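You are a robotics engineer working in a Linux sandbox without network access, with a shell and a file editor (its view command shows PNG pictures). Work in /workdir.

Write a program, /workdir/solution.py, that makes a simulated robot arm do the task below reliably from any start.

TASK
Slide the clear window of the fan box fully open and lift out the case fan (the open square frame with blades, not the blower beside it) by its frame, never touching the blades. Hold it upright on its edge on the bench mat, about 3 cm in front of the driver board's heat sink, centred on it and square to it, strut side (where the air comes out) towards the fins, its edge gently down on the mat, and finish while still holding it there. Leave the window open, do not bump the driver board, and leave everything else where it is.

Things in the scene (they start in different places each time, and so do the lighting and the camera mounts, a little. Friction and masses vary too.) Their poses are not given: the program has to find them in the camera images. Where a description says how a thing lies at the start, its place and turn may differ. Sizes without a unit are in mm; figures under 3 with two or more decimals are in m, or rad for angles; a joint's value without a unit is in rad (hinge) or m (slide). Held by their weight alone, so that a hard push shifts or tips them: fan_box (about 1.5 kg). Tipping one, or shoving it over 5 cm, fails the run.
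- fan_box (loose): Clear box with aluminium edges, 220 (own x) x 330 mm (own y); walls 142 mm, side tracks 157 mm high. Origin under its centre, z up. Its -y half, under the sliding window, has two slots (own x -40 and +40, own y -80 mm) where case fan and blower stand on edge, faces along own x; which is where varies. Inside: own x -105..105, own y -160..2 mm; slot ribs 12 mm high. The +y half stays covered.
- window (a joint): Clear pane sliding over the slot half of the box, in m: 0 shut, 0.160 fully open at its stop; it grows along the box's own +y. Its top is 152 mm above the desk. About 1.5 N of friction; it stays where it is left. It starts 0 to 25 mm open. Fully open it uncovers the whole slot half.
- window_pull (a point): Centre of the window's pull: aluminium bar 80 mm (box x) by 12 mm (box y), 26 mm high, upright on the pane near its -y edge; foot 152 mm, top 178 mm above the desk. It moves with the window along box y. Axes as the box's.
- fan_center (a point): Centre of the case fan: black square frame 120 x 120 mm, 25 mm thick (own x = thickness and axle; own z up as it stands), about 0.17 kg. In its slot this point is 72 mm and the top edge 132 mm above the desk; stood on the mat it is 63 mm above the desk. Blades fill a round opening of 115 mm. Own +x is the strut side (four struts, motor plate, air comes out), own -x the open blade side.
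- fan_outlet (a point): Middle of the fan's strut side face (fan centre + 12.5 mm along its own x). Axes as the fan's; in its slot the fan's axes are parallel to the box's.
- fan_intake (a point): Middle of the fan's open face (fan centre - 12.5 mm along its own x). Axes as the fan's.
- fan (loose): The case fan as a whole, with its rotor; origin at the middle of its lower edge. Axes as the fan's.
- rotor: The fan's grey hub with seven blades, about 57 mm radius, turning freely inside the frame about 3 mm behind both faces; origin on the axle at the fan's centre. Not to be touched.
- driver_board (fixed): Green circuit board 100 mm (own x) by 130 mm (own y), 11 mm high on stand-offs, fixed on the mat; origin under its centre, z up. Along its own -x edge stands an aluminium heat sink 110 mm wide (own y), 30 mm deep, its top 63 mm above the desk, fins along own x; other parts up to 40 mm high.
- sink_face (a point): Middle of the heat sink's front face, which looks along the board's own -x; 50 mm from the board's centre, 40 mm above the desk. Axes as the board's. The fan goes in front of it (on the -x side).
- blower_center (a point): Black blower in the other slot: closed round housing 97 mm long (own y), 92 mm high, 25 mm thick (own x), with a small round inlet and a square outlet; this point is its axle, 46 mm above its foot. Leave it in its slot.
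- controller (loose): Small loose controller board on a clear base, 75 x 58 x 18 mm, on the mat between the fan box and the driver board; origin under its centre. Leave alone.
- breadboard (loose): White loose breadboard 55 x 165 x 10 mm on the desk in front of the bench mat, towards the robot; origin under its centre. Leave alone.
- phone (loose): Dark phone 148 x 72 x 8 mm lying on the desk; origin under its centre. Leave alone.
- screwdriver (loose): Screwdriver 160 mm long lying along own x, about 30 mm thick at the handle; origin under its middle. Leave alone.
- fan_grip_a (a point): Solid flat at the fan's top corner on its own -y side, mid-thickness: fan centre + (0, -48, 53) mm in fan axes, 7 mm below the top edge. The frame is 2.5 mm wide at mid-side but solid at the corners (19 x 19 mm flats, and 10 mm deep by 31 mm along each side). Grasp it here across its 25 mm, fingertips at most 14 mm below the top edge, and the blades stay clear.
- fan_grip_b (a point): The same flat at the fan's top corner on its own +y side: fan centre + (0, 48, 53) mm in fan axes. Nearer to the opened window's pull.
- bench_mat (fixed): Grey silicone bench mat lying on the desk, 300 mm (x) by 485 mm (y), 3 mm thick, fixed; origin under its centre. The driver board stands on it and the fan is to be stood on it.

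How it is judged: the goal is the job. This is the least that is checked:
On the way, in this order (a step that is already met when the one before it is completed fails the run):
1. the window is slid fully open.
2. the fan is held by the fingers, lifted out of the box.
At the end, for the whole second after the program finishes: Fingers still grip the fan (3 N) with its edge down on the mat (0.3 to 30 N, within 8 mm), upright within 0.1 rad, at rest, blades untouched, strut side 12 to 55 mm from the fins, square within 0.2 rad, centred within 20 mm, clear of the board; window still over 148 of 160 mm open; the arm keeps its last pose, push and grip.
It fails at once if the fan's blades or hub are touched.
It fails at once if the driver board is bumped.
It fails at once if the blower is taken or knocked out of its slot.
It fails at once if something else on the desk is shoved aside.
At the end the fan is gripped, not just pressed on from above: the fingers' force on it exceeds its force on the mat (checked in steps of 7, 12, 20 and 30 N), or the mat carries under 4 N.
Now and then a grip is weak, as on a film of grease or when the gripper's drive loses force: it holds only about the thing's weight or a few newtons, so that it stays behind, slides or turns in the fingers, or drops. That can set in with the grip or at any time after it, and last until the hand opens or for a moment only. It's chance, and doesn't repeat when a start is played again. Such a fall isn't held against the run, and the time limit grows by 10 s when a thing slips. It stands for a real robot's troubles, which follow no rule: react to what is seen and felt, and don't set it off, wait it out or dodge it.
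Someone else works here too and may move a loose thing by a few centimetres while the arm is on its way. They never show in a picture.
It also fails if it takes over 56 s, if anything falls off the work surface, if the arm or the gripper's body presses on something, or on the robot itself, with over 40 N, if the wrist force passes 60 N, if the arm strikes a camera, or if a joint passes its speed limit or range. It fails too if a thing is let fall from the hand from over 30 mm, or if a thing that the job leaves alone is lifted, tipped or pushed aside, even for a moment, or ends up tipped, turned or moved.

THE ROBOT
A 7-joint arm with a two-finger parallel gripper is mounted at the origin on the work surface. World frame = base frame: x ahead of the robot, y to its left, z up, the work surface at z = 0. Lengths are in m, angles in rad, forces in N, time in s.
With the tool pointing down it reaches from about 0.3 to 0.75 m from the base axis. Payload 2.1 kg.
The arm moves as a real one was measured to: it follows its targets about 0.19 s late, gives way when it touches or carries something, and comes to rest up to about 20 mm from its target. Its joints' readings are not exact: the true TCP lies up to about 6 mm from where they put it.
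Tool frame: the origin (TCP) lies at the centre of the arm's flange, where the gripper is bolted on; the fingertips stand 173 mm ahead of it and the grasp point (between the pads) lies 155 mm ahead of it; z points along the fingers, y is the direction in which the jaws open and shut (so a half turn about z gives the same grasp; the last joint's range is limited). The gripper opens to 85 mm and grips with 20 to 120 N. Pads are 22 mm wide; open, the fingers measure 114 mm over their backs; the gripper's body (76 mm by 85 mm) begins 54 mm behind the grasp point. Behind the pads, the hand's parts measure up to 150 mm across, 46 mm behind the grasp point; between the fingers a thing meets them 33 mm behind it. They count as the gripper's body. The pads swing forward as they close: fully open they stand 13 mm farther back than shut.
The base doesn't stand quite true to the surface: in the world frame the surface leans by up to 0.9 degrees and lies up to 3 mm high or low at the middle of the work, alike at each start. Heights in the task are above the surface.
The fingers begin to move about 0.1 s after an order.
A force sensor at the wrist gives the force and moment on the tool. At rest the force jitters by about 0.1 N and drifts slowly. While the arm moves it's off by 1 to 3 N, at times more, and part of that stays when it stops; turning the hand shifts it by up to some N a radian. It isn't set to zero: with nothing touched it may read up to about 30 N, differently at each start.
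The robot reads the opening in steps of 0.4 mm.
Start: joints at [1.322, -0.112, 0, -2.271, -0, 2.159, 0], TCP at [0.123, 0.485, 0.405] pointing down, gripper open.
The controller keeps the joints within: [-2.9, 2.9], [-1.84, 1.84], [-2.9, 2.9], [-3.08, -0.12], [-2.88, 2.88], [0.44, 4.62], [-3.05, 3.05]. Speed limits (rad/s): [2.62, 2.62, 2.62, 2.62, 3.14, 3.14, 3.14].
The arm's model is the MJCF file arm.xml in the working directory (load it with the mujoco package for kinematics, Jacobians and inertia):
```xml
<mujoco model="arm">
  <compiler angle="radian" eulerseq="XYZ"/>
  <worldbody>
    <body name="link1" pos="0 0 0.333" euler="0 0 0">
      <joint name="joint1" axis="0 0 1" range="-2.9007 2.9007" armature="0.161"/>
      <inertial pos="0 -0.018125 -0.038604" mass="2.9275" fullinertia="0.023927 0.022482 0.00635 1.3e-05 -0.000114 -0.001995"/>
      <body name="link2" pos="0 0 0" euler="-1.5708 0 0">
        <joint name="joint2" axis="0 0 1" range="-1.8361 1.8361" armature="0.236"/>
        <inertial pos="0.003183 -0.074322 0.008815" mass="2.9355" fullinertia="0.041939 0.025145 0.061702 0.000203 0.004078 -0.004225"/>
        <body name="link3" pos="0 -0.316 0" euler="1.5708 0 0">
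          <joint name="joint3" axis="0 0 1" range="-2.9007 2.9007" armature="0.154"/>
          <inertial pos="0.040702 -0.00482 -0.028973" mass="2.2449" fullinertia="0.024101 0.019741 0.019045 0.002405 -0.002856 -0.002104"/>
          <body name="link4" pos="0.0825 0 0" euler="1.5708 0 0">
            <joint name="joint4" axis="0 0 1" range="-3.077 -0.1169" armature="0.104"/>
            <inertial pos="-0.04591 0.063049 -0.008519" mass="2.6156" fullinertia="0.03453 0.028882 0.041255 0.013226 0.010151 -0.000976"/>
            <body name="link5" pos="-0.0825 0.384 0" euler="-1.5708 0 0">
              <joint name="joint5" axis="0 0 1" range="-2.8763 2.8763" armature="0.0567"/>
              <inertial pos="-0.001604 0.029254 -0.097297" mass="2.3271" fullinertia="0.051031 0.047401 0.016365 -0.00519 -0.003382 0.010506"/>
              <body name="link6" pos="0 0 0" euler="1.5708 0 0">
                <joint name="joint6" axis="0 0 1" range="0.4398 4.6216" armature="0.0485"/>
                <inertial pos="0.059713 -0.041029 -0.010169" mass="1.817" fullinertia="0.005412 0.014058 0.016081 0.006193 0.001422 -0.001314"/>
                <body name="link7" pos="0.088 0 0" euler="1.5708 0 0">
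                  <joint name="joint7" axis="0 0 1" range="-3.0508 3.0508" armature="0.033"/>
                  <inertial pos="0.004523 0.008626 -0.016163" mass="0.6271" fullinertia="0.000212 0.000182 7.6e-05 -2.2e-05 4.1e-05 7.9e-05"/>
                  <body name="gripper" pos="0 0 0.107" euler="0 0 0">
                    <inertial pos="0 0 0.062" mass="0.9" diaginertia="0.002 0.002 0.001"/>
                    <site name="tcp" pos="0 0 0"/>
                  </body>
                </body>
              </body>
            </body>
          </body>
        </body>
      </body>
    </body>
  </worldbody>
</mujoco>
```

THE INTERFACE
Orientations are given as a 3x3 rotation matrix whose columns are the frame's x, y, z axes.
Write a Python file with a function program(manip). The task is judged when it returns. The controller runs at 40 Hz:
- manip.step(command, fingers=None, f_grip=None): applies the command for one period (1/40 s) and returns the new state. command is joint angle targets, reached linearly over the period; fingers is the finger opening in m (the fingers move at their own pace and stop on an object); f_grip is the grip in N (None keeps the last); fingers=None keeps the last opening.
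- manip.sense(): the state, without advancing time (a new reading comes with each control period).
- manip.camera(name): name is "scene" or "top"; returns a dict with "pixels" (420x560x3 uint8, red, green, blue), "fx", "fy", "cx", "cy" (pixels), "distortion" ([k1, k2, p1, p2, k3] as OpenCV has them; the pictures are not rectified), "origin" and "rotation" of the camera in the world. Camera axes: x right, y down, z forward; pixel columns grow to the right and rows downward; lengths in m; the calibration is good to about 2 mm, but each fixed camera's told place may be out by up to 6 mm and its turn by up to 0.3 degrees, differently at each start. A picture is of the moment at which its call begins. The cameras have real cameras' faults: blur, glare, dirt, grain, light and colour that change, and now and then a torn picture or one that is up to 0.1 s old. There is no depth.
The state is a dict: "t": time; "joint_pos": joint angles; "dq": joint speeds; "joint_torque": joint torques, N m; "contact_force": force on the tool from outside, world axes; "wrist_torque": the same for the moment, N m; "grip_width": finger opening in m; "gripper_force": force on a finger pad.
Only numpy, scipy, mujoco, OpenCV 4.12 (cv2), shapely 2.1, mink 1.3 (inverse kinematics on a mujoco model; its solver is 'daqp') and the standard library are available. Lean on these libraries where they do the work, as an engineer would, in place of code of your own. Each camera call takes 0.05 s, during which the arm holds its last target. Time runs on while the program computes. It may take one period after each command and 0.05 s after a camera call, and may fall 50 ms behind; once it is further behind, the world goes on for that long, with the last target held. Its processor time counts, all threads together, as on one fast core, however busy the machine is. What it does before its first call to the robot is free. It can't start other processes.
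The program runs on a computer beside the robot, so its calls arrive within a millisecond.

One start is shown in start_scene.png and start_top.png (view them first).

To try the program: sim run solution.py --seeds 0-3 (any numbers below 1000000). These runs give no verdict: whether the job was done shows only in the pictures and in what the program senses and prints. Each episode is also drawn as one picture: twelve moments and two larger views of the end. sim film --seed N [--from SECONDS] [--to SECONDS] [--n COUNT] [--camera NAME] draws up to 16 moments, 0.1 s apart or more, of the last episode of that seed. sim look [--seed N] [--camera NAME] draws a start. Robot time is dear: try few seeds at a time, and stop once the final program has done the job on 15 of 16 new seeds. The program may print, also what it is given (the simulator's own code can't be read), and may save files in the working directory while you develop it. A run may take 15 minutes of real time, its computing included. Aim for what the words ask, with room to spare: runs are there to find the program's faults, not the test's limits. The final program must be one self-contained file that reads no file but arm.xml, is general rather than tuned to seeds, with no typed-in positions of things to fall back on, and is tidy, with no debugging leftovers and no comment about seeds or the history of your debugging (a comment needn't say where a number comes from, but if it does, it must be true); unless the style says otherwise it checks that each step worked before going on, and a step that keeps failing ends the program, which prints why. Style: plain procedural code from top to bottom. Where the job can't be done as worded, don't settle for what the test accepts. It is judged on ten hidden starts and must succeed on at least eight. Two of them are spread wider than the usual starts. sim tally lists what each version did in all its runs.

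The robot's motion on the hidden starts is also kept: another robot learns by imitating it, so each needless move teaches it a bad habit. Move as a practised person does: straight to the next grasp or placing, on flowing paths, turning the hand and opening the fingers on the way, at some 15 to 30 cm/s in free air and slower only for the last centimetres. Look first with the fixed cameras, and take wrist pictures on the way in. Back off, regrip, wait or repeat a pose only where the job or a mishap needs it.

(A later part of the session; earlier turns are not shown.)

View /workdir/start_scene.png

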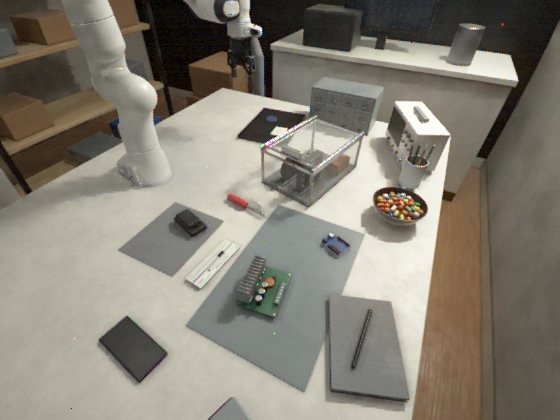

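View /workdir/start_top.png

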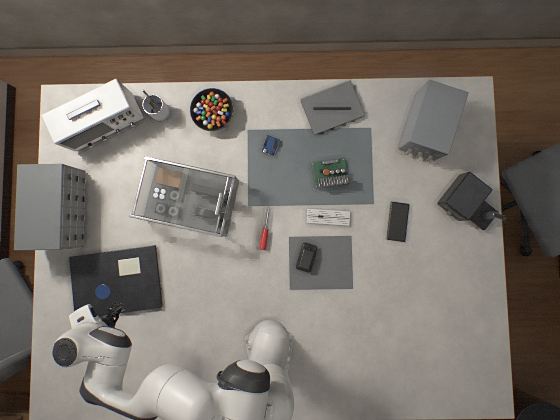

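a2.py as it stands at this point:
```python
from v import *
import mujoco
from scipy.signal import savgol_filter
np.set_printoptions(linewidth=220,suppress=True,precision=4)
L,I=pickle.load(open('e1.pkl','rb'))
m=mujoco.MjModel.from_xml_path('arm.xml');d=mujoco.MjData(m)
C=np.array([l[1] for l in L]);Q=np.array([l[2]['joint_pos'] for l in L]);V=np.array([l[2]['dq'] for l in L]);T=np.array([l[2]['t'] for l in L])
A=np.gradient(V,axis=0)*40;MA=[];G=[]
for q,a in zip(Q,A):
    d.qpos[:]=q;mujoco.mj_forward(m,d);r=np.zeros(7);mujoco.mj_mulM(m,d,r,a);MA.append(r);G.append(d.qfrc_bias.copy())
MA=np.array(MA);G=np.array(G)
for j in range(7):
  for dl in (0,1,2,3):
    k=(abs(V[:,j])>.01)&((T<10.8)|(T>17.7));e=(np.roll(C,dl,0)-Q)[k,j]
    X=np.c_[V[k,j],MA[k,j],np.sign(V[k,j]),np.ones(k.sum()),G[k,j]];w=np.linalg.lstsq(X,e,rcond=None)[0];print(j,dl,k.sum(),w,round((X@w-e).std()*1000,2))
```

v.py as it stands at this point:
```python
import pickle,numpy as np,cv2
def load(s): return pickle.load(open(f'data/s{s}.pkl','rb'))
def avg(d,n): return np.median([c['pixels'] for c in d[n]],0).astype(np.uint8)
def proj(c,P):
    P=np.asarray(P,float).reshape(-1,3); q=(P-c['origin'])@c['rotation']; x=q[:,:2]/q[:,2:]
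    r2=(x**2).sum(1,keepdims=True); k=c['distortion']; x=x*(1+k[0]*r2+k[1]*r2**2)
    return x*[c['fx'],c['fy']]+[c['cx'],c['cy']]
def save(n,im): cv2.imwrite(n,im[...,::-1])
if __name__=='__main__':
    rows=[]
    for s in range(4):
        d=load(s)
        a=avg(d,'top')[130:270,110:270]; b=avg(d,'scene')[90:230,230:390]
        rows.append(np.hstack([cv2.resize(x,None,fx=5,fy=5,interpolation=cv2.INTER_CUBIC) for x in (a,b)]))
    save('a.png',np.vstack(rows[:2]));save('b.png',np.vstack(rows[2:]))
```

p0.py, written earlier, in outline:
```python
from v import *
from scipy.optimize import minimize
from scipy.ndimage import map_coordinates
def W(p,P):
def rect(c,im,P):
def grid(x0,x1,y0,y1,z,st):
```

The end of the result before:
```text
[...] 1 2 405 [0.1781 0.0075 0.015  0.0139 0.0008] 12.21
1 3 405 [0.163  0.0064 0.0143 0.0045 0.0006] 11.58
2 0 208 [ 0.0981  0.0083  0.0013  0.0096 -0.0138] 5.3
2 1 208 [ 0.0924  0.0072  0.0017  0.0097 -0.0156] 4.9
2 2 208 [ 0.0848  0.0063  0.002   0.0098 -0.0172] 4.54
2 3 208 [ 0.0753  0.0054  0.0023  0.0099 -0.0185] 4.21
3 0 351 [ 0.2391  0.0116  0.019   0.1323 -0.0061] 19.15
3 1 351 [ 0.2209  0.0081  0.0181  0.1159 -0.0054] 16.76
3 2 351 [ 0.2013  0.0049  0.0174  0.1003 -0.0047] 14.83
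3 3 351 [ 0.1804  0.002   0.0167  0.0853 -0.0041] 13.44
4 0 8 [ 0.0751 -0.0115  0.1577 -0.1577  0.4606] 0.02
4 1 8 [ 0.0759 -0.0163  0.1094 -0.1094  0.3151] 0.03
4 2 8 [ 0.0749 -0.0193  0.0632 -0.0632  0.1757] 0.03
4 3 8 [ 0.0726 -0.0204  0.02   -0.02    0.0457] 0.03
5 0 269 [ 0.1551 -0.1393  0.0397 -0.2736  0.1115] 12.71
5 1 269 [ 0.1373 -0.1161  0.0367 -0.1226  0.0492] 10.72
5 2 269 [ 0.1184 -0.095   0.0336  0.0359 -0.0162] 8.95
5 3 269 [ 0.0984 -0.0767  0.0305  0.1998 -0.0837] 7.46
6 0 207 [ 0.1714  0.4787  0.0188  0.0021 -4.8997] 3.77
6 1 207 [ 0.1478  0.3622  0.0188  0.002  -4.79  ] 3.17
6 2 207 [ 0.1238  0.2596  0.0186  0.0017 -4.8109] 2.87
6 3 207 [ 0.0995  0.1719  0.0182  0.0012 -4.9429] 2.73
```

```bash
cd /workdir; sed -i '/^for j in range(7)/,$d' a2.py; cat >> a2.py <<'E'
Js=[];Ext=[]
for q,l in zip(Q,L):
    d.qpos[:]=q;mujoco.mj_forward(m,d);J=np.zeros((6,7));mujoco.mj_jacSite(m,d,J[:3],J[3:],0);Js.append(J)
    Jp=np.zeros((3,7));mujoco.mj_jac(m,d,Jp,None,l[3][0],m.nbody-1);Ext.append(Jp.T@(l[2]['contact_force']-L[0][2]['contact_force'])*(11<l[2]['t']<17))
for dl in (0,1,2,3):
  for fix in (0,1):
    E=np.roll(C,dl,0)-Q;X=[];Y=[];jj=[]
    for i in range(5,len(Q)):
        J=Js[i];Pt=J[:3].T@J[:3];Pr=J[3:].T@J[3:]
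        x=np.c_[np.diag(E[i]),Pt@E[i],Pr@E[i],-np.diag(V[i]),-Pt@V[i],-Pr@V[i],-np.diag(np.sign(V[i])),-np.eye(7)]
        k=abs(V[i])>.008;X.append(x[k]);Y.append((MA[i]-Ext[i])[k]);jj+=list(np.where(k)[0])
    X=np.vstack(X);Y=np.concatenate(Y)
    if fix: w=np.r_[40,np.linalg.lstsq(X[:,1:],Y-40*X[:,0],rcond=None)[0]]
    else: w=np.linalg.lstsq(X,Y,rcond=None)[0]
    print(dl,(X@w-Y).std().round(3),w[:9].round(1),w[9:18].round(2),w[18:25].round(2),w[25:].round(2))
E
python a2.py
```

```text
0 0.313 [ 31.8  18.9  42.1  13.2 -19.2  11.8   2.3 215.2   9.4] [ 6.78  4.71  4.89  4.09  9.14  1.26  0.5  31.37  1.31] [ 0.3   0.8   0.56  0.39 -0.2   0.57  0.17] [-0.28 -1.13 -0.15  0.37 -0.18  0.01  0.03]
0 0.314 [ 40.   19.8  44.9  13.4 -18.8  11.5   2.3 206.6   9.2] [ 8.29  4.91  5.12  4.16  9.19  1.2   0.51 29.76  1.2 ] [ 0.37  0.81  0.56  0.38 -0.2   0.57  0.16] [-0.27 -1.11 -0.14  0.35 -0.19  0.01  0.04]
1 0.269 [ 39.8  21.4  47.   17.9 -24.2  14.9   3.4 262.9  11.4] [ 7.28  5.34  4.7   4.84  9.36  1.45  0.63 33.28  1.31] [ 0.48  0.91  0.65  0.58 -0.2   0.65  0.22] [-0.18 -1.37 -0.13  0.51 -0.16  0.05  0.04]
1 0.269 [ 40.   21.4  47.   17.9 -24.1  14.9   3.4 262.8  11.4] [ 7.31  5.34  4.7   4.84  9.36  1.45  0.63 33.26  1.31] [ 0.48  0.91  0.65  0.58 -0.2   0.65  0.22] [-0.18 -1.37 -0.13  0.51 -0.16  0.05  0.04]
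2 0.234 [ 46.1  24.   49.6  23.5 -31.2  18.4   5.3 325.8  14.5] [ 7.08  6.02  3.83  5.49  9.62  1.56  0.81 34.94  1.33] [ 0.66  1.05  0.74  0.82 -0.21  0.74  0.3 ] [-0.07 -1.68 -0.1   0.68 -0.14  0.11  0.06]
2 0.235 [ 40.   23.6  47.9  23.4 -31.2  18.5   5.4 330.6  14.6] [ 6.26  5.95  3.67  5.47  9.57  1.58  0.81 35.68  1.39] [ 0.6   1.04  0.73  0.82 -0.21  0.74  0.3 ] [-0.07 -1.7  -0.11  0.69 -0.14  0.12  0.06]
3 0.235 [ 46.6  26.3  46.9  28.4 -40.   21.2   8.2 402.6  19. ] [ 5.84  6.68  1.91  5.71  9.88  1.43  1.01 35.44  1.34] [ 0.78  1.18  0.79  1.05 -0.22  0.82  0.41] [ 0.06 -2.05 -0.06  0.9  -0.1   0.19  0.08]
3 0.235 [ 40.   25.9  45.3  28.4 -39.8  21.3   8.4 407.1  19.1] [ 5.12  6.63  1.75  5.68  9.83  1.45  1.01 36.05  1.39] [ 0.72  1.18  0.79  1.05 -0.22  0.82  0.42] [ 0.05 -2.06 -0.06  0.91 -0.1   0.2   0.08]
```

```bash
cd /workdir; cat > vis.py <<'E'
import cv2
import numpy as np

CAMERAS = ("top", "scene")
SLOT_X, SLOT_Y, FAN_TOP = 0.040, -0.080, 0.132
CARTON = np.array([0.060, 0.0925, 0.050])


def rectangle(x0, x1, y0, y1, z):
    corners = [(x0, y0, z), (x1, y0, z), (x1, y1, z), (x0, y1, z)]
    return [(corners[i], corners[(i + 1) % 4]) for i in range(4)]


def wire_model(segments, spacing):
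    """Points along the segments, and the segments' direction at each."""
    points, tangents = [], []
    for a, b in np.array(segments, float):
        length = np.linalg.norm(b - a)
        count = max(2, int(length / spacing))
        points.append(a + (b - a) * (np.arange(count)[:, None] + 0.5) / count)
        tangents.append(np.tile((b - a) / length, (count, 1)))
    return np.vstack(points), np.vstack(tangents)


BOX_MODEL = wire_model(
    [((x, -0.165, 0.155), (x, 0.165, 0.155)) for x in (-0.106, 0.106)]
    + [((-0.1, y, 0.141), (0.1, y, 0.141)) for y in (-0.161, 0.161)]
    + [((x, y, 0), (x, y, 0.14)) for x in (-0.107, 0.107) for y in (-0.162, 0.162)]
    + rectangle(-0.11, 0.11, -0.165, 0.165, 0.003)
    + rectangle(0.03, 0.09, 0.0475, 0.1375, 0.05), 0.010)
BOARD_MODEL = wire_model(rectangle(-0.05, 0.05, -0.065, 0.065, 0.013)[:3], 0.004)
FAN_TOP_MODEL = wire_model(rectangle(-0.0125, 0.0125, -0.06, 0.06, FAN_TOP), 0.004)


def to_world(pose, points):
    """Points given in a thing's own frame; its pose is (x, y, yaw)."""
    c, s = np.cos(pose[2]), np.sin(pose[2])
    return np.asarray(points, float) @ [[c, s, 0], [-s, c, 0], [0, 0, 1]] + [pose[0], pose[1], 0]


def to_own(pose, points):
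    return to_world((0, 0, -pose[2]), np.asarray(points) - [pose[0], pose[1], 0])


def project(view, points):
    ray = (points - view["origin"]) @ view["rotation"]
    xy = ray[..., :2] / ray[..., 2:]
    r2 = (xy ** 2).sum(-1, keepdims=True)
    k1, k2 = view["distortion"][:2]
    return xy * (1 + k1 * r2 + k2 * r2 ** 2) * [view["fx"], view["fy"]] + [view["cx"], view["cy"]]


def sample(image, pixels):
    return cv2.remap(image, pixels.astype(np.float32, copy=False), None, cv2.INTER_LINEAR)


def edge_field(image, noise=5.0):
    """Edge direction as (cos, sin) of twice its angle; the size saturates with contrast."""
    smooth = cv2.GaussianBlur(image, (0, 0), 0.6)
    gx = cv2.Sobel(smooth, cv2.CV_32F, 1, 0, ksize=1, scale=0.5)
    gy = cv2.Sobel(smooth, cv2.CV_32F, 0, 1, ksize=1, scale=0.5)
    size = gx * gx + gy * gy + noise ** 2
    return cv2.GaussianBlur(cv2.merge([(gy * gy - gx * gx) / size, -2 * gx * gy / size]), (0, 0), 0.9)


def make_view(shots, shift=0):
    view = dict(shots[0])
    frames = [shot["pixels"] for shot in shots]
    rgb = frames[0] if len(frames) == 1 else np.clip(frames[0], np.minimum(*frames[1:3]), np.maximum(*frames[1:3]))
    view["origin"] = view["origin"] + shift
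    view["rgb"] = rgb.astype(np.float32)
    view["grey"] = cv2.cvtColor(view["rgb"], cv2.COLOR_RGB2GRAY)
    view["edges"] = edge_field(view["grey"])
    return view


def edge_scores(view, model, pose, offsets):
    """How well the model lies on the picture's edges, for each small offset from the pose."""
    points, tangents = model
    pixels = project(view, to_world(pose, points))
    along = project(view, to_world(pose, points + 1e-3 * tangents)) - pixels
    length = np.linalg.norm(along, axis=1)
    angle = 2 * np.arctan2(along[:, 1], along[:, 0])
    weights = np.c_[np.cos(angle), np.sin(angle)] * (length / length.sum())[:, None]
    slopes = [(project(view, to_world(pose + d, points)) - pixels).ravel() * 1e3 for d in 1e-3 * np.eye(3)]
    moved = np.float32(offsets) @ np.float32(slopes) + np.float32(pixels.ravel())
    found = sample(view["edges"], moved.reshape(len(offsets), -1, 2))
    return found.reshape(len(offsets), -1) @ np.float32(weights.ravel())


def fit_pose(views, model, pose, reach, turn):
    """Coarse-to-fine search within reach (m) and turn (rad) of the pose. Returns pose and score."""
    step = np.array([0.005, 0.005, 0.035])
    counts = np.ceil(np.array([reach, reach, turn]) / step)
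    for _ in range(4):
        axes = [np.arange(-n, n + 1) * s for n, s in zip(counts, step)]
        offsets = np.stack(np.meshgrid(*axes), -1).reshape(-1, 3)
        scores = np.mean([edge_scores(view, model, pose, offsets) for view in views], 0)
        pose = pose + offsets[scores.argmax()]
        step, counts = step / 2.2, np.minimum(counts, 2)
    return pose, scores.max()


def desk_map(view, height):
    """The picture redrawn over the arm's workspace at a height, 4 mm to a cell."""
    x, y = np.meshgrid(np.arange(0.25, 0.82, 0.004), np.arange(-0.65, 0.65, 0.004), indexing="ij")
    cells = np.dstack([x, y, np.full_like(x, height)])
    return cells, sample(view["rgb"], project(view, cells))


def greenness(rgb):
    return rgb[..., 1] - (rgb[..., 0] + rgb[..., 2]) / 2


def find_box(top):
    """Start from the orange carton in the covered half and try the box at every turn around it."""
    cells, rgb = desk_map(top, CARTON[2])
    orange = cv2.morphologyEx(rgb[..., 0] - rgb[..., 2], cv2.MORPH_OPEN, np.ones((7, 7)))
    orange = cv2.GaussianBlur(orange, (0, 0), 6) - cv2.GaussianBlur(orange, (0, 0), 14)
    best = (None, 0.0)
    for _ in range(3):
        i, j = np.unravel_index(orange.argmax(), orange.shape)
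        cv2.circle(orange, (int(j), int(i)), 20, 0, -1)
        guesses = [np.r_[(cells[i, j] - to_world((0, 0, yaw), CARTON))[:2], yaw] for yaw in np.arange(-np.pi, np.pi, 0.05)]
        offsets = [(dx, dy, 0) for dx in (-0.005, 0, 0.005) for dy in (-0.005, 0, 0.005)]
        guess = max(guesses, key=lambda pose: edge_scores(top, BOX_MODEL, pose, offsets).max())
        best = max(best, fit_pose([top], BOX_MODEL, guess, 0.015, 0.07), key=lambda fit: fit[1])
        if best[1] > 0.33:
            break
    return best


def find_board(views):
    cells, rgb = desk_map(views[0], 0.013)
    green = cv2.GaussianBlur(greenness(rgb), (0, 0), 0.8)
    blob = cv2.GaussianBlur(green, (0, 0), 8) - cv2.GaussianBlur(green, (0, 0), 20)
    centre = cells[np.unravel_index(blob.argmax(), blob.shape)]
    near = np.linalg.norm(cells - centre, axis=2) < 0.11
    low, high = np.percentile(green[near], [30, 96])
    plate = cells[near & (green > (low + high) / 2)][:, :2]
    middle, size, angle = cv2.minAreaRect(np.float32(plate))
    yaw = np.radians(angle) + (np.pi / 2 if size[0] > size[1] else 0)
    out = []
    tinted = [dict(view, edges=edge_field(cv2.GaussianBlur(greenness(view["rgb"]), (0, 0), 0.7), 5.0)) for view in views]
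    fits = [fit_pose(tinted[:1], BOARD_MODEL, np.r_[middle, a], 0.025, 0.15) for a in (yaw, yaw - np.pi)]
    return fits, size, tinted
E
cat > t1.py <<'E'
from v import *
from vis import *
import time
np.set_printoptions(linewidth=220,suppress=True,precision=3)
cv2.setNumThreads(1)
A=[0,0,0,0];ims=[]
for s in range(24):
    d=load(s);V=[make_view(d[n][:3]) for n in CAMERAS];t=time.time()
    b,sc=find_box(V[0]);t1=time.time()-t
    b2,s2=fit_pose(V[1:],BOX_MODEL,b,.02,0)
    t=time.time();fit_pose(V,BOX_MODEL,b,.05,.17);t2=time.time()-t
    f=[fit_pose(V[:1],FAN_TOP_MODEL,np.r_[to_world(b,[x,SLOT_Y,0])[:2],b[2]],.004,0) for x in(-.04,.04)]
    k=np.argmax([x[1] for x in f])
    fits,size,T=find_board(V);p=min(fits,key=lambda f:abs(f[0][2]))[0];p2,_=fit_pose(T[1:],BOARD_MODEL,p,.02,.07)
    print(s,b,'%.2f %.2f'%(sc,s2),((b2-b)*1000).round(1)[:2],'t %.3f %.3f'%(t1,t2),'fan %.2f %.2f'%(f[0][1],f[1][1]),to_own(b,[*f[k][0][:2],0])[:2],'brd',p,np.array([(f[0][2],f[1]) for f in fits]).ravel().round(2),((p2-p)*1000).round(1),round(float(_),2))
    from p0 import grid
    for i,(v,pp,z) in enumerate([(V[0],p,.013),(V[0],p,.063),(V[1],p2,.013),(V[1],p2,.063)]):
        A[i]=A[i]+sample(v['rgb'],project(v,to_world(pp,grid(-.1,.1,-.1,.1,z,.0005))))/24
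    ims.append(sample(V[0]['rgb'],project(V[0],to_world(b,grid(-.1,.1,-.18,.02,.132,.001)))));cv2.circle(ims[-1],(10,140 if k==0 else 60),5,(255,0,0),-1)
save('a.png',np.vstack([np.hstack(A)]+[np.hstack(ims[i*8:i*8+8]) for i in range(3)]).astype(np.uint8))
E
OMP_NUM_THREADS=1 python t1.py
```

View /workdir/a.png

```text
0 [ 0.619  0.298 -0.496] 0.59 0.50 [-7.2 -1.8] t 0.047 0.097 fan 0.25 0.23 [-0.035 -0.075] brd [ 0.687 -0.202  0.049] [ 0.05  0.23 -3.06  0.21] [-4.4 -2.3 31. ] 0.12
1 [ 0.597  0.376 -0.204] 0.55 0.41 [ 10. -14.] t 0.048 0.058 fan 0.17 0.14 [-0.038 -0.077] brd [ 0.693 -0.179 -0.363] [ 2.77  0.22 -0.36  0.27] [  9.5 -16.2 -28.4] 0.2
2 [ 0.609  0.363 -0.088] 0.59 0.45 [-7.7 -3.8] t 0.072 0.086 fan 0.22 0.15 [-0.039 -0.081] brd [ 0.692 -0.108  0.128] [ 0.13  0.19 -3.04  0.18] [-11.7  -0.6  65.4] 0.11
3 [0.589 0.347 0.031] 0.63 0.50 [-2.7 -4.5] t 0.061 0.083 fan 0.28 0.09 [-0.041 -0.078] brd [ 0.691 -0.203 -0.261] [ 2.88  0.21 -0.26  0.26] [ -1.5   3.3 -38.8] 0.17
4 [0.572 0.271 0.171] 0.62 0.49 [-1.   2.3] t 0.041 0.049 fan 0.16 0.22 [ 0.043 -0.072] brd [ 0.681 -0.123  0.129] [ 0.13  0.21 -3.    0.25] [-10.   0.   0.] 0.14
5 [0.512 0.278 0.082] 0.55 0.49 [-1.7 -3.3] t 0.042 0.056 fan 0.10 0.25 [ 0.036 -0.076] brd [ 0.687 -0.173 -0.224] [ 2.94  0.29 -0.22  0.29] [ 2.3 -2.7  6.6] 0.26
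6 [0.511 0.364 0.039] 0.62 0.47 [1. 2.] t 0.055 0.081 fan 0.20 0.09 [-0.044 -0.075] brd [ 0.599 -0.103 -0.413] [ 2.72  0.2  -0.41  0.21] [  5.5   5.6 -19.9] 0.14
7 [0.52  0.319 0.042] 0.59 0.46 [1.  0.5] t 0.070 0.075 fan 0.21 0.27 [ 0.041 -0.076] brd [ 0.646 -0.186  0.147] [ 0.15  0.23 -2.97  0.24] [-6.2  0.  75.4] 0.08
8 [ 0.553  0.282 -0.   ] 0.50 0.47 [  2.3 -11. ] t 0.062 0.089 fan 0.14 0.22 [ 0.035 -0.082] brd [ 0.659 -0.135 -0.294] [ 2.85  0.13 -0.29  0.16] [ 8.2 -4.  -6.5] 0.16
9 [ 0.602  0.296 -0.065] 0.53 0.45 [-10.6  -0.1] t 0.070 0.086 fan 0.16 0.33 [ 0.043 -0.089] brd [ 0.685 -0.221 -0.244] [ 2.85  0.35 -0.24  0.31] [ -9.5   1.2 -45.8] 0.21
10 [ 0.598  0.278 -0.199] 0.51 0.51 [-2.3 -0.5] t 0.068 0.084 fan 0.14 0.18 [ 0.036 -0.078] brd [ 0.688 -0.135 -0.367] [ 2.77  0.23 -0.37  0.29] [ 3.2  2.3 -7.1] 0.13
11 [ 0.488  0.389 -0.438] 0.42 0.45 [ 5.5 -5.5] t 0.062 0.057 fan 0.09 0.30 [ 0.044 -0.072] brd [ 0.589 -0.15  -0.042] [ 3.12  0.26 -0.04  0.25] [  5.   -3.3 -46.2] 0.11
12 [ 0.611  0.349 -0.117] 0.58 0.42 [ -3.8 -16.7] t 0.072 0.079 fan 0.04 0.34 [ 0.034 -0.073] brd [ 0.672 -0.137 -0.171] [ 2.98  0.31 -0.17  0.35] [  2.3 -10.5   3.3] 0.2
13 [ 0.58   0.277 -0.119] 0.55 0.50 [-12.7  -3.8] t 0.064 0.071 fan 0.17 0.03 [-0.044 -0.072] brd [ 0.668 -0.264 -0.133] [ 3.01  0.2  -0.13  0.21] [ -8.8  -4.  -35. ] 0.28
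14 [0.549 0.298 0.217] 0.63 0.50 [ 3.8 -1. ] t 0.071 0.082 fan 0.20 0.25 [ 0.039 -0.075] brd [ 0.686 -0.188 -0.315] [ 2.82  0.23 -0.32  0.21] [ -1.5  -1.2 -48.7] 0.16
15 [0.606 0.316 0.046] 0.67 0.47 [ 3.8 -7.7] t 0.069 0.077 fan 0.06 0.21 [ 0.045 -0.071] brd [ 0.699 -0.273 -0.217] [ 2.93  0.24 -0.22  0.25] [-15.8  -3.3  -3.4] 0.14
16 [ 0.531  0.338 -0.265] 0.56 0.45 [8.2 4.4] t 0.064 0.075 fan 0.05 0.25 [ 0.043 -0.07 ] brd [ 0.622 -0.206 -0.044] [ 3.14  0.26 -0.04  0.28] [  8.8   6.8 -31.8] 0.14
17 [0.517 0.258 0.043] 0.59 0.49 [ 6.7 -9.4] t 0.071 0.072 fan 0.13 0.17 [ 0.036 -0.074] brd [ 0.619 -0.201  0.055] [ 0.05  0.18 -2.99  0.14] [  13.5   -5.6 -122.9] 0.07
18 [ 0.624  0.285 -0.392] 0.56 0.46 [ 5.5 -4.4] t 0.069 0.087 fan 0.22 0.06 [-0.038 -0.07 ] brd [ 0.676 -0.186 -0.019] [ 3.16  0.36 -0.02  0.33] [ 4.4 -6.   7.2] 0.16
19 [ 0.566  0.342 -0.429] 0.60 0.54 [-3.2 -7.7] t 0.068 0.080 fan 0.08 0.25 [ 0.04  -0.077] brd [ 0.602 -0.114 -0.191] [ 2.97  0.24 -0.19  0.24] [-6.7 -5.  -8.7] 0.21
20 [ 0.604  0.269 -0.214] 0.52 0.49 [ 3.2 -4. ] t 0.071 0.068 fan 0.16 0.08 [-0.043 -0.08 ] brd [ 0.658 -0.203 -0.006] [-0.01  0.24 -3.1   0.22] [-1.  -0.6 91. ] 0.08
21 [ 0.556  0.383 -0.415] 0.57 0.42 [-6.8 -4.5] t 0.074 0.079 fan 0.23 0.06 [-0.038 -0.069] brd [ 0.64  -0.12  -0.322] [ 2.83  0.24 -0.32  0.3 ] [ -9.4  -4.1 -22.5] 0.03
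22 [0.543 0.318 0.196] 0.55 0.51 [-2.3 -5. ] t 0.070 0.081 fan 0.19 0.12 [-0.042 -0.076] brd [ 0.806  0.213 -0.119] [ 3.16  0.15 -0.12  0.11] [  16.8    7.7 -122.9] 0.06
23 [ 0.578  0.271 -0.283] 0.63 0.54 [-2.7  2.3] t 0.066 0.084 fan 0.14 0.12 [-0.041 -0.075] brd [ 0.641 -0.173  0.084] [ 0.08  0.16 -2.98  0.16] [ -6.    6.  -68.7] 0.11
```

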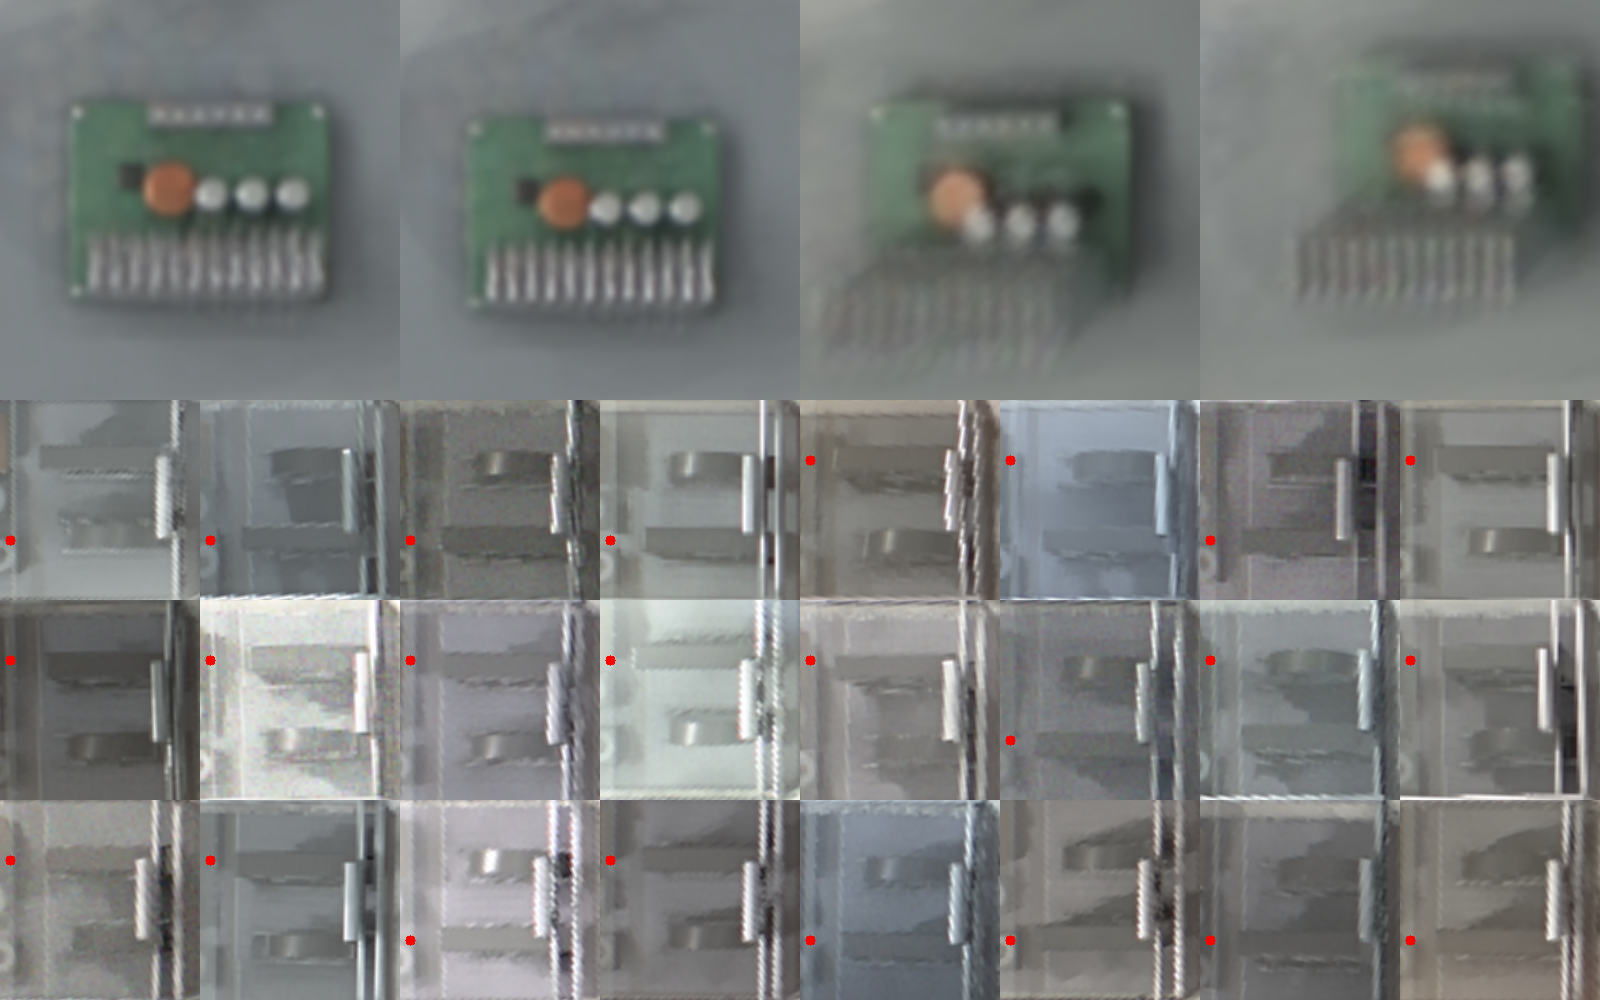

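```bash
cd /workdir; cat > solution.py <<'E'
"""Slide the fan box's window open, lift out the case fan and hold it in front of the heat sink."""
from types import SimpleNamespace

import cv2
import mujoco
import numpy as np

cv2.setNumThreads(1)

# Dimensions (m), each in its thing's own frame. A thing's pose on the desk is (x, y, yaw).
SLOT_X, SLOT_Y = 0.040, -0.080
PULL_FACE_SHUT, WINDOW_TRAVEL = -0.151, 0.160
CARTON = np.array([0.060, 0.0925, 0.050])
FAN_SIZE, FAN_THICKNESS, FAN_TOP_IN_SLOT = 0.120, 0.025, 0.132
TRACK_TOP, MAT_TOP = 0.157, 0.003
SINK_FACE_X, SINK_GAP = -0.050, 0.030

# The hand. Its pose is (x, y, z, yaw) of the fingertips, pointing down, jaws along the yaw.
TIP_LENGTH, PAD_HALF_WIDTH = 0.173, 0.011
PUSH_HEIGHT, PUSH_OPENING = 0.165, 0.025
GRIP_Y, GRIP_DEPTH, GRIP_OPENING, GRIP_FORCE = 0.049, 0.011, 0.056, 60.0

# The arm's servo as springs and dampers in the joints and at the flange, with joint friction.
PERIOD, SERVO_DELAY = 0.025, 0.06
JOINT_SPRING = np.diag([40.0, 30, 50, 25, 35, 25, 10])
JOINT_DAMPER = np.diag([4.0, 6, 5, 5, 3, 2, 1])
FLANGE_SPRING = np.diag([400.0, 400, 400, 15, 15, 15])
FLANGE_DAMPER = np.diag([37.0, 37, 37, 2, 2, 2])
JOINT_FRICTION = np.array([0.5, 1.0, 0.6, 0.8, 0.5, 0.7, 0.3])

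CAMERAS = ("top", "scene")
UP = np.array([0.0, 0.0, 1.0, 0.0])


# ---------------------------------------------------------------- geometry

def to_world(pose, points):
    c, s = np.cos(pose[2]), np.sin(pose[2])
    return np.asarray(points, float) @ [[c, s, 0], [-s, c, 0], [0, 0, 1]] + [pose[0], pose[1], 0]


def to_own(pose, points):
    return to_world((0, 0, -pose[2]), np.asarray(points) - [pose[0], pose[1], 0])


def shifted(pose, x, y):
    """The pose moved along its own axes."""
    return np.r_[to_world(pose, (x, y, 0))[:2], pose[2]]


def hand_at(pose, x, y, z):
    """The hand's pose at a point of a thing, with the jaws along the thing's x axis."""
    return np.r_[to_world(pose, (x, y, z)), pose[2]]


def grid(xs, ys, z):
    x, y = np.meshgrid(xs, ys, indexing="ij")
    return np.dstack([x, y, np.full_like(x, z)])


# ---------------------------------------------------------------- what the things look like

def rectangle(x0, x1, y0, y1, z):
    corners = [(x0, y0, z), (x1, y0, z), (x1, y1, z), (x0, y1, z)]
    return [(corners[i - 1], corners[i]) for i in range(4)]


def box_outline():
    """Points along the box's tracks, rims, posts, floor and carton, and the direction at each."""
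    segments = [((x, -0.165, 0.155), (x, 0.165, 0.155)) for x in (-0.106, 0.106)]
    segments += [((-0.1, y, 0.141), (0.1, y, 0.141)) for y in (-0.161, 0.161)]
    segments += [((x, y, 0), (x, y, 0.14)) for x in (-0.107, 0.107) for y in (-0.162, 0.162)]
    segments += rectangle(-0.11, 0.11, -0.165, 0.165, 0.003) + rectangle(0.03, 0.09, 0.0475, 0.1375, 0.05)
    points, tangents = [], []
    for a, b in np.array(segments, float):
        length = np.linalg.norm(b - a)
        count = int(length / 0.012)
        points.append(a + (b - a) * (np.arange(count)[:, None] + 0.5) / count)
        tangents.append(np.tile((b - a) / length, (count, 1)))
    return np.vstack(points), np.vstack(tangents)


def board_pattern():
    """Points on and around the driver board, and the colour at each."""
    points = grid(np.arange(-0.0615, 0.063, 0.003), np.arange(-0.0765, 0.078, 0.003), 0.013).reshape(-1, 3)
    x, y = points[:, 0], points[:, 1]
    colours = np.full((len(points), 3), 120, np.float32)
    parts = [((abs(x) < 0.05) & (abs(y) < 0.065), 0.013, (65, 105, 75)),
             ((abs(x + 0.035) < 0.015) & (abs(y) < 0.055), 0.063, (115, 115, 115)),
             ((abs(x - 0.042) < 0.005) & (abs(y + 0.004) < 0.03), 0.023, (130, 130, 130)),
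             (np.hypot(x - 0.0045, y - 0.016) < 0.012, 0.023, (170, 105, 70))]
    parts += [(np.hypot(x, y + offset) < 0.008, 0.037, (175, 175, 175)) for offset in (0.0045, 0.0245, 0.0445)]
    for inside, height, colour in parts:
        points[inside, 2], colours[inside] = height, colour
    return points, colours


BOX_POINTS, BOX_TANGENTS = box_outline()
BOARD_POINTS, BOARD_COLOURS = board_pattern()
GREEN_RED_GREY = np.float32([[-0.5, 1, 0.33], [1, -0.5, 0.33], [-0.5, -0.5, 0.33]])


# ---------------------------------------------------------------- matching them to pictures

def project(view, points):
    ray = (points - view["origin"]) @ view["rotation"]
    xy = ray[..., :2] / ray[..., 2:]
    r2 = (xy ** 2).sum(-1, keepdims=True)
    k1, k2 = view["distortion"][:2]
    return xy * (1 + k1 * r2 + k2 * r2 ** 2) * [view["fx"], view["fy"]] + [view["cx"], view["cy"]]


def sample(image, pixels):
    return cv2.remap(image, pixels.astype(np.float32, copy=False), None, cv2.INTER_LINEAR)


def sample_near(view, image, points, pose, offsets):
    """The image under a thing's points, for each small offset from the pose."""
    pixels = project(view, to_world(pose, points))
    slopes = [(project(view, to_world(pose + d, points)) - pixels).ravel() * 1e3 for d in 1e-3 * np.eye(3)]
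    moved = np.float32(offsets) @ np.float32(slopes) + np.float32(pixels.ravel())
    return sample(image, moved.reshape(len(offsets), -1, 2))


def edge_field(grey):
    """Edge direction as (cos, sin) of twice its angle; the size saturates with contrast."""
    smooth = cv2.GaussianBlur(grey, (0, 0), 0.6)
    gx = cv2.Sobel(smooth, cv2.CV_32F, 1, 0, ksize=1, scale=0.5)
    gy = cv2.Sobel(smooth, cv2.CV_32F, 0, 1, ksize=1, scale=0.5)
    size = gx * gx + gy * gy + 25
    return cv2.GaussianBlur(cv2.merge([(gy * gy - gx * gx) / size, -2 * gx * gy / size]), (0, 0), 0.9)


def look(robot, name, steady=False):
    """A picture with its camera's data; a steady one is the median of three."""
    view = dict(robot.manip.camera(name))
    if steady:
        a, b = (robot.manip.camera(name)["pixels"] for _ in range(2))
        view["pixels"] = np.clip(view["pixels"], np.minimum(a, b), np.maximum(a, b))
    view["origin"] = view["origin"] + robot.camera_shift[name]
    view["rgb"] = view["pixels"].astype(np.float32)
    view["grey"] = cv2.cvtColor(view["rgb"], cv2.COLOR_RGB2GRAY)
    view["edges"] = edge_field(view["grey"])
    return view


def box_scores(view, pose, offsets):
    """How well the box's outline lies on the picture's edges."""
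    along = (project(view, to_world(pose, BOX_POINTS + 1e-3 * BOX_TANGENTS))
             - project(view, to_world(pose, BOX_POINTS)))
    length, angle = np.hypot(*along.T), 2 * np.arctan2(along[:, 1], along[:, 0])
    weights = np.c_[np.cos(angle), np.sin(angle)] * (length / length.sum())[:, None]
    found = sample_near(view, view["edges"], BOX_POINTS, pose, offsets)
    return found.reshape(len(offsets), -1) @ np.float32(weights.ravel())


def board_scores(view, pose, offsets):
    """Correlation of the board's colours with the picture's."""
    found = sample_near(view, view["rgb"], BOARD_POINTS, pose, offsets)
    scores = 0
    for tint in GREEN_RED_GREY.T:
        seen, expected = found @ tint, BOARD_COLOURS @ tint
        expected = (expected - expected.mean()) / expected.std()
        scores = scores + seen @ expected / (len(expected) * (seen.std(1) + 1e-3))
    return scores / 3


def fit_pose(views, scorer, pose, reach, turn):
    """Coarse-to-fine search within reach (m) and turn (rad) of the pose. Returns pose and score."""
    step = np.array([0.005, 0.005, 0.04])
    counts = np.ceil(np.array([reach, reach, turn]) / step)
    for _ in range(4):
        axes = [np.arange(-n, n + 1) * s for n, s in zip(counts, step)]
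        offsets = np.stack(np.meshgrid(*axes), -1).reshape(-1, 3)
        scores = np.mean([scorer(view, pose, offsets) for view in views], 0)
        pose = pose + offsets[scores.argmax()]
        step, counts = step / 2, np.minimum(counts, 1)
    return pose, scores.max()


def search_desk(top, scorer, tint, mark, patch, good_score):
    """Find a thing anywhere in reach: take the patches of a tint for its mark and try every turn."""
    cells = grid(np.arange(0.25, 0.82, 0.004), np.arange(-0.65, 0.65, 0.004), mark[2])
    tinted = cv2.morphologyEx(sample(top["rgb"], project(top, cells)) @ tint, cv2.MORPH_OPEN, np.ones((patch, patch)))
    blobs = cv2.GaussianBlur(tinted, (0, 0), 8) - cv2.GaussianBlur(tinted, (0, 0), 18)
    nudges = grid([-0.005, 0, 0.005], [-0.005, 0, 0.005], 0).reshape(-1, 3)
    best = (None, 0.0)
    for _ in range(4):
        i, j = np.unravel_index(blobs.argmax(), blobs.shape)
        cv2.circle(blobs, (int(j), int(i)), 20, 0, -1)
        guesses = [shifted((*cells[i, j, :2], yaw), -mark[0], -mark[1]) for yaw in np.arange(-np.pi, np.pi, 0.05)]
        guess = max(guesses, key=lambda pose: scorer(top, pose, nudges).max())
        best = max(best, fit_pose([top], scorer, guess, 0.02, 0.12), key=lambda fit: fit[1])
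        if best[1] > good_score:
            break
    return best
E
cat > t2.py <<'E'
from v import *
from solution import *
import time,itertools,sys
np.set_printoptions(linewidth=220,suppress=True,precision=3)
def fake(d):
    it={n:itertools.cycle(d[n]) for n in CAMERAS}
    return SimpleNamespace(manip=SimpleNamespace(camera=lambda n:next(it[n])),camera_shift={n:np.zeros(3) for n in CAMERAS})
if __name__=='__main__':
  for s in range(24):
    r=fake(load(s));V=[look(r,n,True) for n in CAMERAS];t=time.time()
    b,sc=search_desk(V[0],box_scores,np.float32([1,0,-1]),CARTON,7,.33)
    p,sp=search_desk(V[0],board_scores,GREEN_RED_GREY[:,0],np.array([.02,0,.013]),3,.6);t=time.time()-t
    top=V[0];cells = grid(np.arange(0.25, 0.82, 0.004), np.arange(-0.65, 0.65, 0.004), .013)
    tinted = cv2.morphologyEx(sample(top["rgb"], project(top, cells)) @ GREEN_RED_GREY[:,0], cv2.MORPH_OPEN, np.ones((3, 3)))
    tinted = cv2.morphologyEx(tinted, cv2.MORPH_CLOSE, np.ones((25,25)))
    blobs = cv2.GaussianBlur(tinted, (0, 0), 10) - cv2.GaussianBlur(tinted, (0, 0), 18)
    p2,s2=fit_pose(V[1:],board_scores,p,.02,.04)
    print(s,b,'%.2f'%sc,p,'%.2f %.2f'%(sp,s2),((p2-p)*1000).round(1),'%.2f'%t,to_own(p,cells[np.unravel_index(blobs.argmax(), blobs.shape)]))
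E
OMP_NUM_THREADS=1 python t2.py
```

```text
0 [ 0.619  0.298 -0.497] 0.59 [ 0.691 -0.211  0.143] 0.45 0.51 [ -8.1   7.5 -75. ] 1.04 [0.024 0.03  0.013]
1 [ 0.597  0.376 -0.202] 0.55 [ 0.72  -0.167  1.818] 0.28 0.21 [ 10.  -12.5  75. ] 1.03 [0.003 0.01  0.013]
2 [ 0.609  0.363 -0.087] 0.59 [ 0.71  -0.084  2.203] 0.24 0.22 [-10.   5. -20.] 1.04 [ 0.206 -0.284  0.013]
3 [0.589 0.347 0.028] 0.63 [ 0.687 -0.222 -0.147] 0.26 0.45 [  2.5  23.1 -75. ] 1.05 [0.018 0.035 0.013]
4 [0.572 0.272 0.173] 0.62 [ 0.73  -0.132  2.953] 0.28 0.25 [11.2 11.9 75. ] 1.01 [ 0.041 -0.023  0.013]
5 [0.512 0.278 0.083] 0.55 [ 0.712 -0.157  1.943] 0.25 0.22 [  1.2  -1.9 -35. ] 1.02 [-0.001  0.011  0.013]
6 [0.511 0.364 0.043] 0.62 [ 0.595 -0.115 -0.297] 0.35 0.39 [  4.4  18.1 -75. ] 1.05 [0.015 0.03  0.013]
7 [0.52  0.319 0.043] 0.59 [ 0.649 -0.203  0.208] 0.34 0.48 [ -5.6  19.4 -70. ] 0.82 [0.251 0.373 0.013]
8 [ 0.552  0.282 -0.002] 0.50 [ 0.685 -0.121  1.838] 0.26 0.14 [ 0.6 -3.1 75. ] 0.75 [ 0.292 -0.218  0.013]
9 [ 0.602  0.296 -0.067] 0.53 [ 0.683 -0.234 -0.177] 0.35 0.60 [ -8.1  15.6 -75. ] 0.73 [0.047 0.508 0.013]
10 [ 0.598  0.278 -0.197] 0.51 [ 0.682 -0.152 -0.247] 0.30 0.32 [  7.5  20.  -75. ] 0.75 [0.019 0.036 0.013]
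11 [ 0.488  0.389 -0.442] 0.43 [ 0.587 -0.167  0.103] 0.27 0.55 [  3.8  14.4 -75. ] 1.05 [0.026 0.03  0.013]
12 [ 0.604  0.35  -0.137] 0.58 [ 0.669 -0.154 -0.062] 0.30 0.51 [  4.4   8.1 -75. ] 1.02 [0.019 0.029 0.013]
13 [ 0.579  0.277 -0.122] 0.55 [ 0.69  -0.246  2.033] 0.23 0.22 [-6.9  0.6 75. ] 1.01 [-0.004  0.011  0.013]
14 [0.549 0.298 0.218] 0.63 [ 0.712 -0.175  1.788] 0.26 0.21 [ -1.9  -0.6 -75. ] 0.86 [0.003 0.01  0.013]
15 [0.605 0.316 0.048] 0.67 [ 0.725 -0.257  1.823] 0.22 0.22 [ 1.9 -5.  30. ] 0.94 [0.001 0.007 0.013]
16 [ 0.531  0.339 -0.267] 0.56 [ 0.642 -0.186  2.063] 0.28 0.21 [7.5 8.8 5. ] 1.06 [-0.003  0.002  0.013]
17 [0.517 0.258 0.043] 0.60 [ 0.613 -0.208 -0.047] 0.44 0.29 [ 10.    3.1 -75. ] 1.03 [0.183 0.479 0.013]
18 [ 0.624  0.286 -0.392] 0.57 [ 0.676 -0.203  0.103] 0.32 0.55 [  3.1  11.3 -75. ] 0.86 [0.02  0.027 0.013]
19 [ 0.567  0.342 -0.432] 0.60 [ 0.601 -0.127 -0.122] 0.38 0.50 [ -5.6   8.7 -75. ] 0.75 [0.015 0.023 0.013]
20 [ 0.604  0.269 -0.212] 0.52 [ 0.672 -0.219  0.123] 0.30 0.50 [  1.2  19.4 -75. ] 1.02 [0.022 0.03  0.013]
21 [ 0.556  0.383 -0.417] 0.57 [ 0.666 -0.11   1.613] 0.25 0.20 [-11.2  -4.4 -75. ] 1.06 [-0.     0.008  0.013]
22 [0.543 0.318 0.193] 0.55 [ 0.684 -0.231  1.983] 0.29 0.21 [ -4.4   3.8 -75. ] 0.75 [ 0.361 -0.305  0.013]
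23 [ 0.578  0.271 -0.287] 0.62 [ 0.632 -0.182 -0.062] 0.38 0.38 [ -2.5  17.5 -35. ] 0.70 [0.02  0.033 0.013]
```

```bash
cd /workdir; sed -i '/^def search_desk/,$d' solution.py; cat >> solution.py <<'E'
def tinted_patches(top, tint, height, width):
    """Places in the arm's reach that stand out in a tint over some cells' width, strongest first."""
    cells = grid(np.arange(0.25, 0.84, 0.004), np.arange(-0.65, 0.65, 0.004), height)
    tinted = cv2.morphologyEx(sample(top["rgb"], project(top, cells)) @ tint, cv2.MORPH_OPEN, np.ones((width, width)))
    tinted = np.maximum(tinted, np.median(tinted))
    blobs = cv2.GaussianBlur(tinted, (0, 0), 8) - cv2.GaussianBlur(tinted, (0, 0), 18)
    for _ in range(5):
        i, j = np.unravel_index(blobs.argmax(), blobs.shape)
        cv2.circle(blobs, (int(j), int(i)), 20, 0, -1)
        yield cells[i, j, :2]


def find_box(top):
    """Try the box at every turn about the orange carton in its covered half."""
    nudges = grid([-0.005, 0, 0.005], [-0.005, 0, 0.005], 0).reshape(-1, 3)
    for place in tinted_patches(top, np.float32([1, 0, -1]), CARTON[2], 7):
        guesses = [shifted((*place, yaw), *-CARTON[:2]) for yaw in np.arange(-np.pi, np.pi, 0.05)]
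        guess = max(guesses, key=lambda pose: box_scores(top, pose, nudges).max())
        box, score = fit_pose([top], box_scores, guess, 0.025, 0.08)
        if score > 0.28:
            return box
    return None


def find_board(top):
    """Try the board's pattern at every turn near a green patch."""
    around = grid(*[np.arange(-0.135, 0.136, 0.003)] * 2, 0.02)
    tints = GREEN_RED_GREY * np.float32([1, 1, 0.4])
    pattern = (BOARD_COLOURS @ tints).reshape(len(set(BOARD_POINTS[:, 0])), -1, 3)
    for place in tinted_patches(top, tints[:, 0], 0.013, 3):
        guesses = []
        for yaw in np.arange(-np.pi, np.pi, 0.12):
            patch = sample(top["rgb"], project(top, to_world((*place, yaw), around))) @ tints
            _, match, _, (j, i) = cv2.minMaxLoc(cv2.matchTemplate(patch, pattern, cv2.TM_CCOEFF_NORMED))
            guesses.append((match, shifted((*place, yaw), *(around[i, j] - BOARD_POINTS[0])[:2])))
        board, score = fit_pose([top], board_scores, max(guesses, key=lambda g: g[0])[1], 0.005, 0.08)
        if score > 0.45:
            return board
    return None
E
python - <<'E'
s=open('t2.py').read()
s=s[:s.index("    b,sc=search")]+'''    b=find_box(V[0]);p=find_board(V[0]);t=time.time()-t
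    p2,s2=fit_pose(V[1:],board_scores,p,.02,.04)
    print(s,b,p,board_scores(V[0],p,np.zeros((1,3))),'%.2f'%s2,((p2-p)*1000).round(1),'%.2f'%t)
'''
open('t2.py','w').write(s)
E
OMP_NUM_THREADS=1 python t2.py
```

```text
0 [ 0.619  0.298 -0.497] [ 0.69  -0.202  0.068] [0.661] 0.52 [ -6.9  -0.6 -45. ] 0.28
1 [ 0.597  0.376 -0.202] [ 0.694 -0.179 -0.367] [0.62] 0.52 [  6.2 -14.4 -25. ] 0.28
2 [ 0.609  0.363 -0.087] [ 0.692 -0.107  0.133] [0.63] 0.50 [ -9.4   1.3 -25. ] 0.25
3 [0.59  0.347 0.028] [ 0.692 -0.204 -0.287] [0.651] 0.46 [-1.2  5.  10. ] 0.27
4 [0.572 0.272 0.173] [ 0.682 -0.123  0.133] [0.625] 0.54 [  1.2   4.4 -10. ] 0.27
5 [0.512 0.278 0.083] [ 0.688 -0.173 -0.217] [0.613] 0.57 [ 0.6 -1.9  5. ] 0.19
6 [0.511 0.364 0.043] [ 0.598 -0.104 -0.417] [0.692] 0.41 [  1.9   6.3 -45. ] 0.30
7 [0.52  0.319 0.043] [ 0.646 -0.187  0.153] [0.686] 0.48 [ -2.5   3.8 -25. ] 0.32
8 [0.553 0.282 0.003] [ 0.659 -0.135 -0.307] [0.688] 0.37 [ 5.6 -1.9 25. ] 0.25
9 [ 0.602  0.296 -0.067] [ 0.686 -0.221 -0.262] [0.641] 0.60 [-11.2   1.9  -5. ] 0.31
10 [ 0.598  0.279 -0.197] [ 0.689 -0.135 -0.372] [0.7] 0.32 [ 1.9  2.5 25. ] 0.24
11 [ 0.489  0.389 -0.442] [ 0.588 -0.15  -0.027] [0.638] 0.57 [  3.1  -1.9 -25. ] 0.27
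12 [ 0.604  0.35  -0.137] [ 0.672 -0.137 -0.167] [0.676] 0.53 [  1.9  -8.8 -30. ] 0.27
13 [ 0.579  0.277 -0.122] [ 0.668 -0.265 -0.147] [0.614] 0.62 [ -8.8  -1.9 -15. ] 0.24
14 [0.549 0.298 0.218] [ 0.686 -0.188 -0.317] [0.642] 0.53 [ -1.2   0.  -20. ] 0.25
15 [0.606 0.316 0.048] [ 0.7   -0.273 -0.207] [0.598] 0.57 [  1.2  -6.3 -35. ] 0.27
16 [ 0.531  0.339 -0.267] [ 0.622 -0.205 -0.037] [0.682] 0.57 [  6.9   6.9 -15. ] 0.26
17 [0.517 0.259 0.043] [ 0.613 -0.199 -0.097] [0.696] 0.29 [ 10.   -5.6 -50. ] 0.45
18 [ 0.624  0.286 -0.392] [ 0.676 -0.186 -0.007] [0.649] 0.57 [  3.8  -4.4 -50. ] 0.28
19 [ 0.567  0.343 -0.427] [ 0.603 -0.114 -0.187] [0.713] 0.50 [ -7.5  -3.8 -35. ] 0.24
20 [ 0.603  0.268 -0.212] [ 0.671 -0.203  0.028] [0.652] 0.50 [  2.5   3.8 -20. ] 0.27
21 [ 0.556  0.383 -0.417] [ 0.641 -0.121 -0.312] [0.69] 0.37 [-8.8 -3.7  0. ] 0.27
22 [0.543 0.318 0.193] [ 0.661 -0.247 -0.207] [0.673] 0.53 [-3.8  3.8 -5. ] 0.26
23 [ 0.578  0.271 -0.282] [ 0.633 -0.171 -0.132] [0.69] 0.38 [-1.9  6.3 -5. ] 0.23
```

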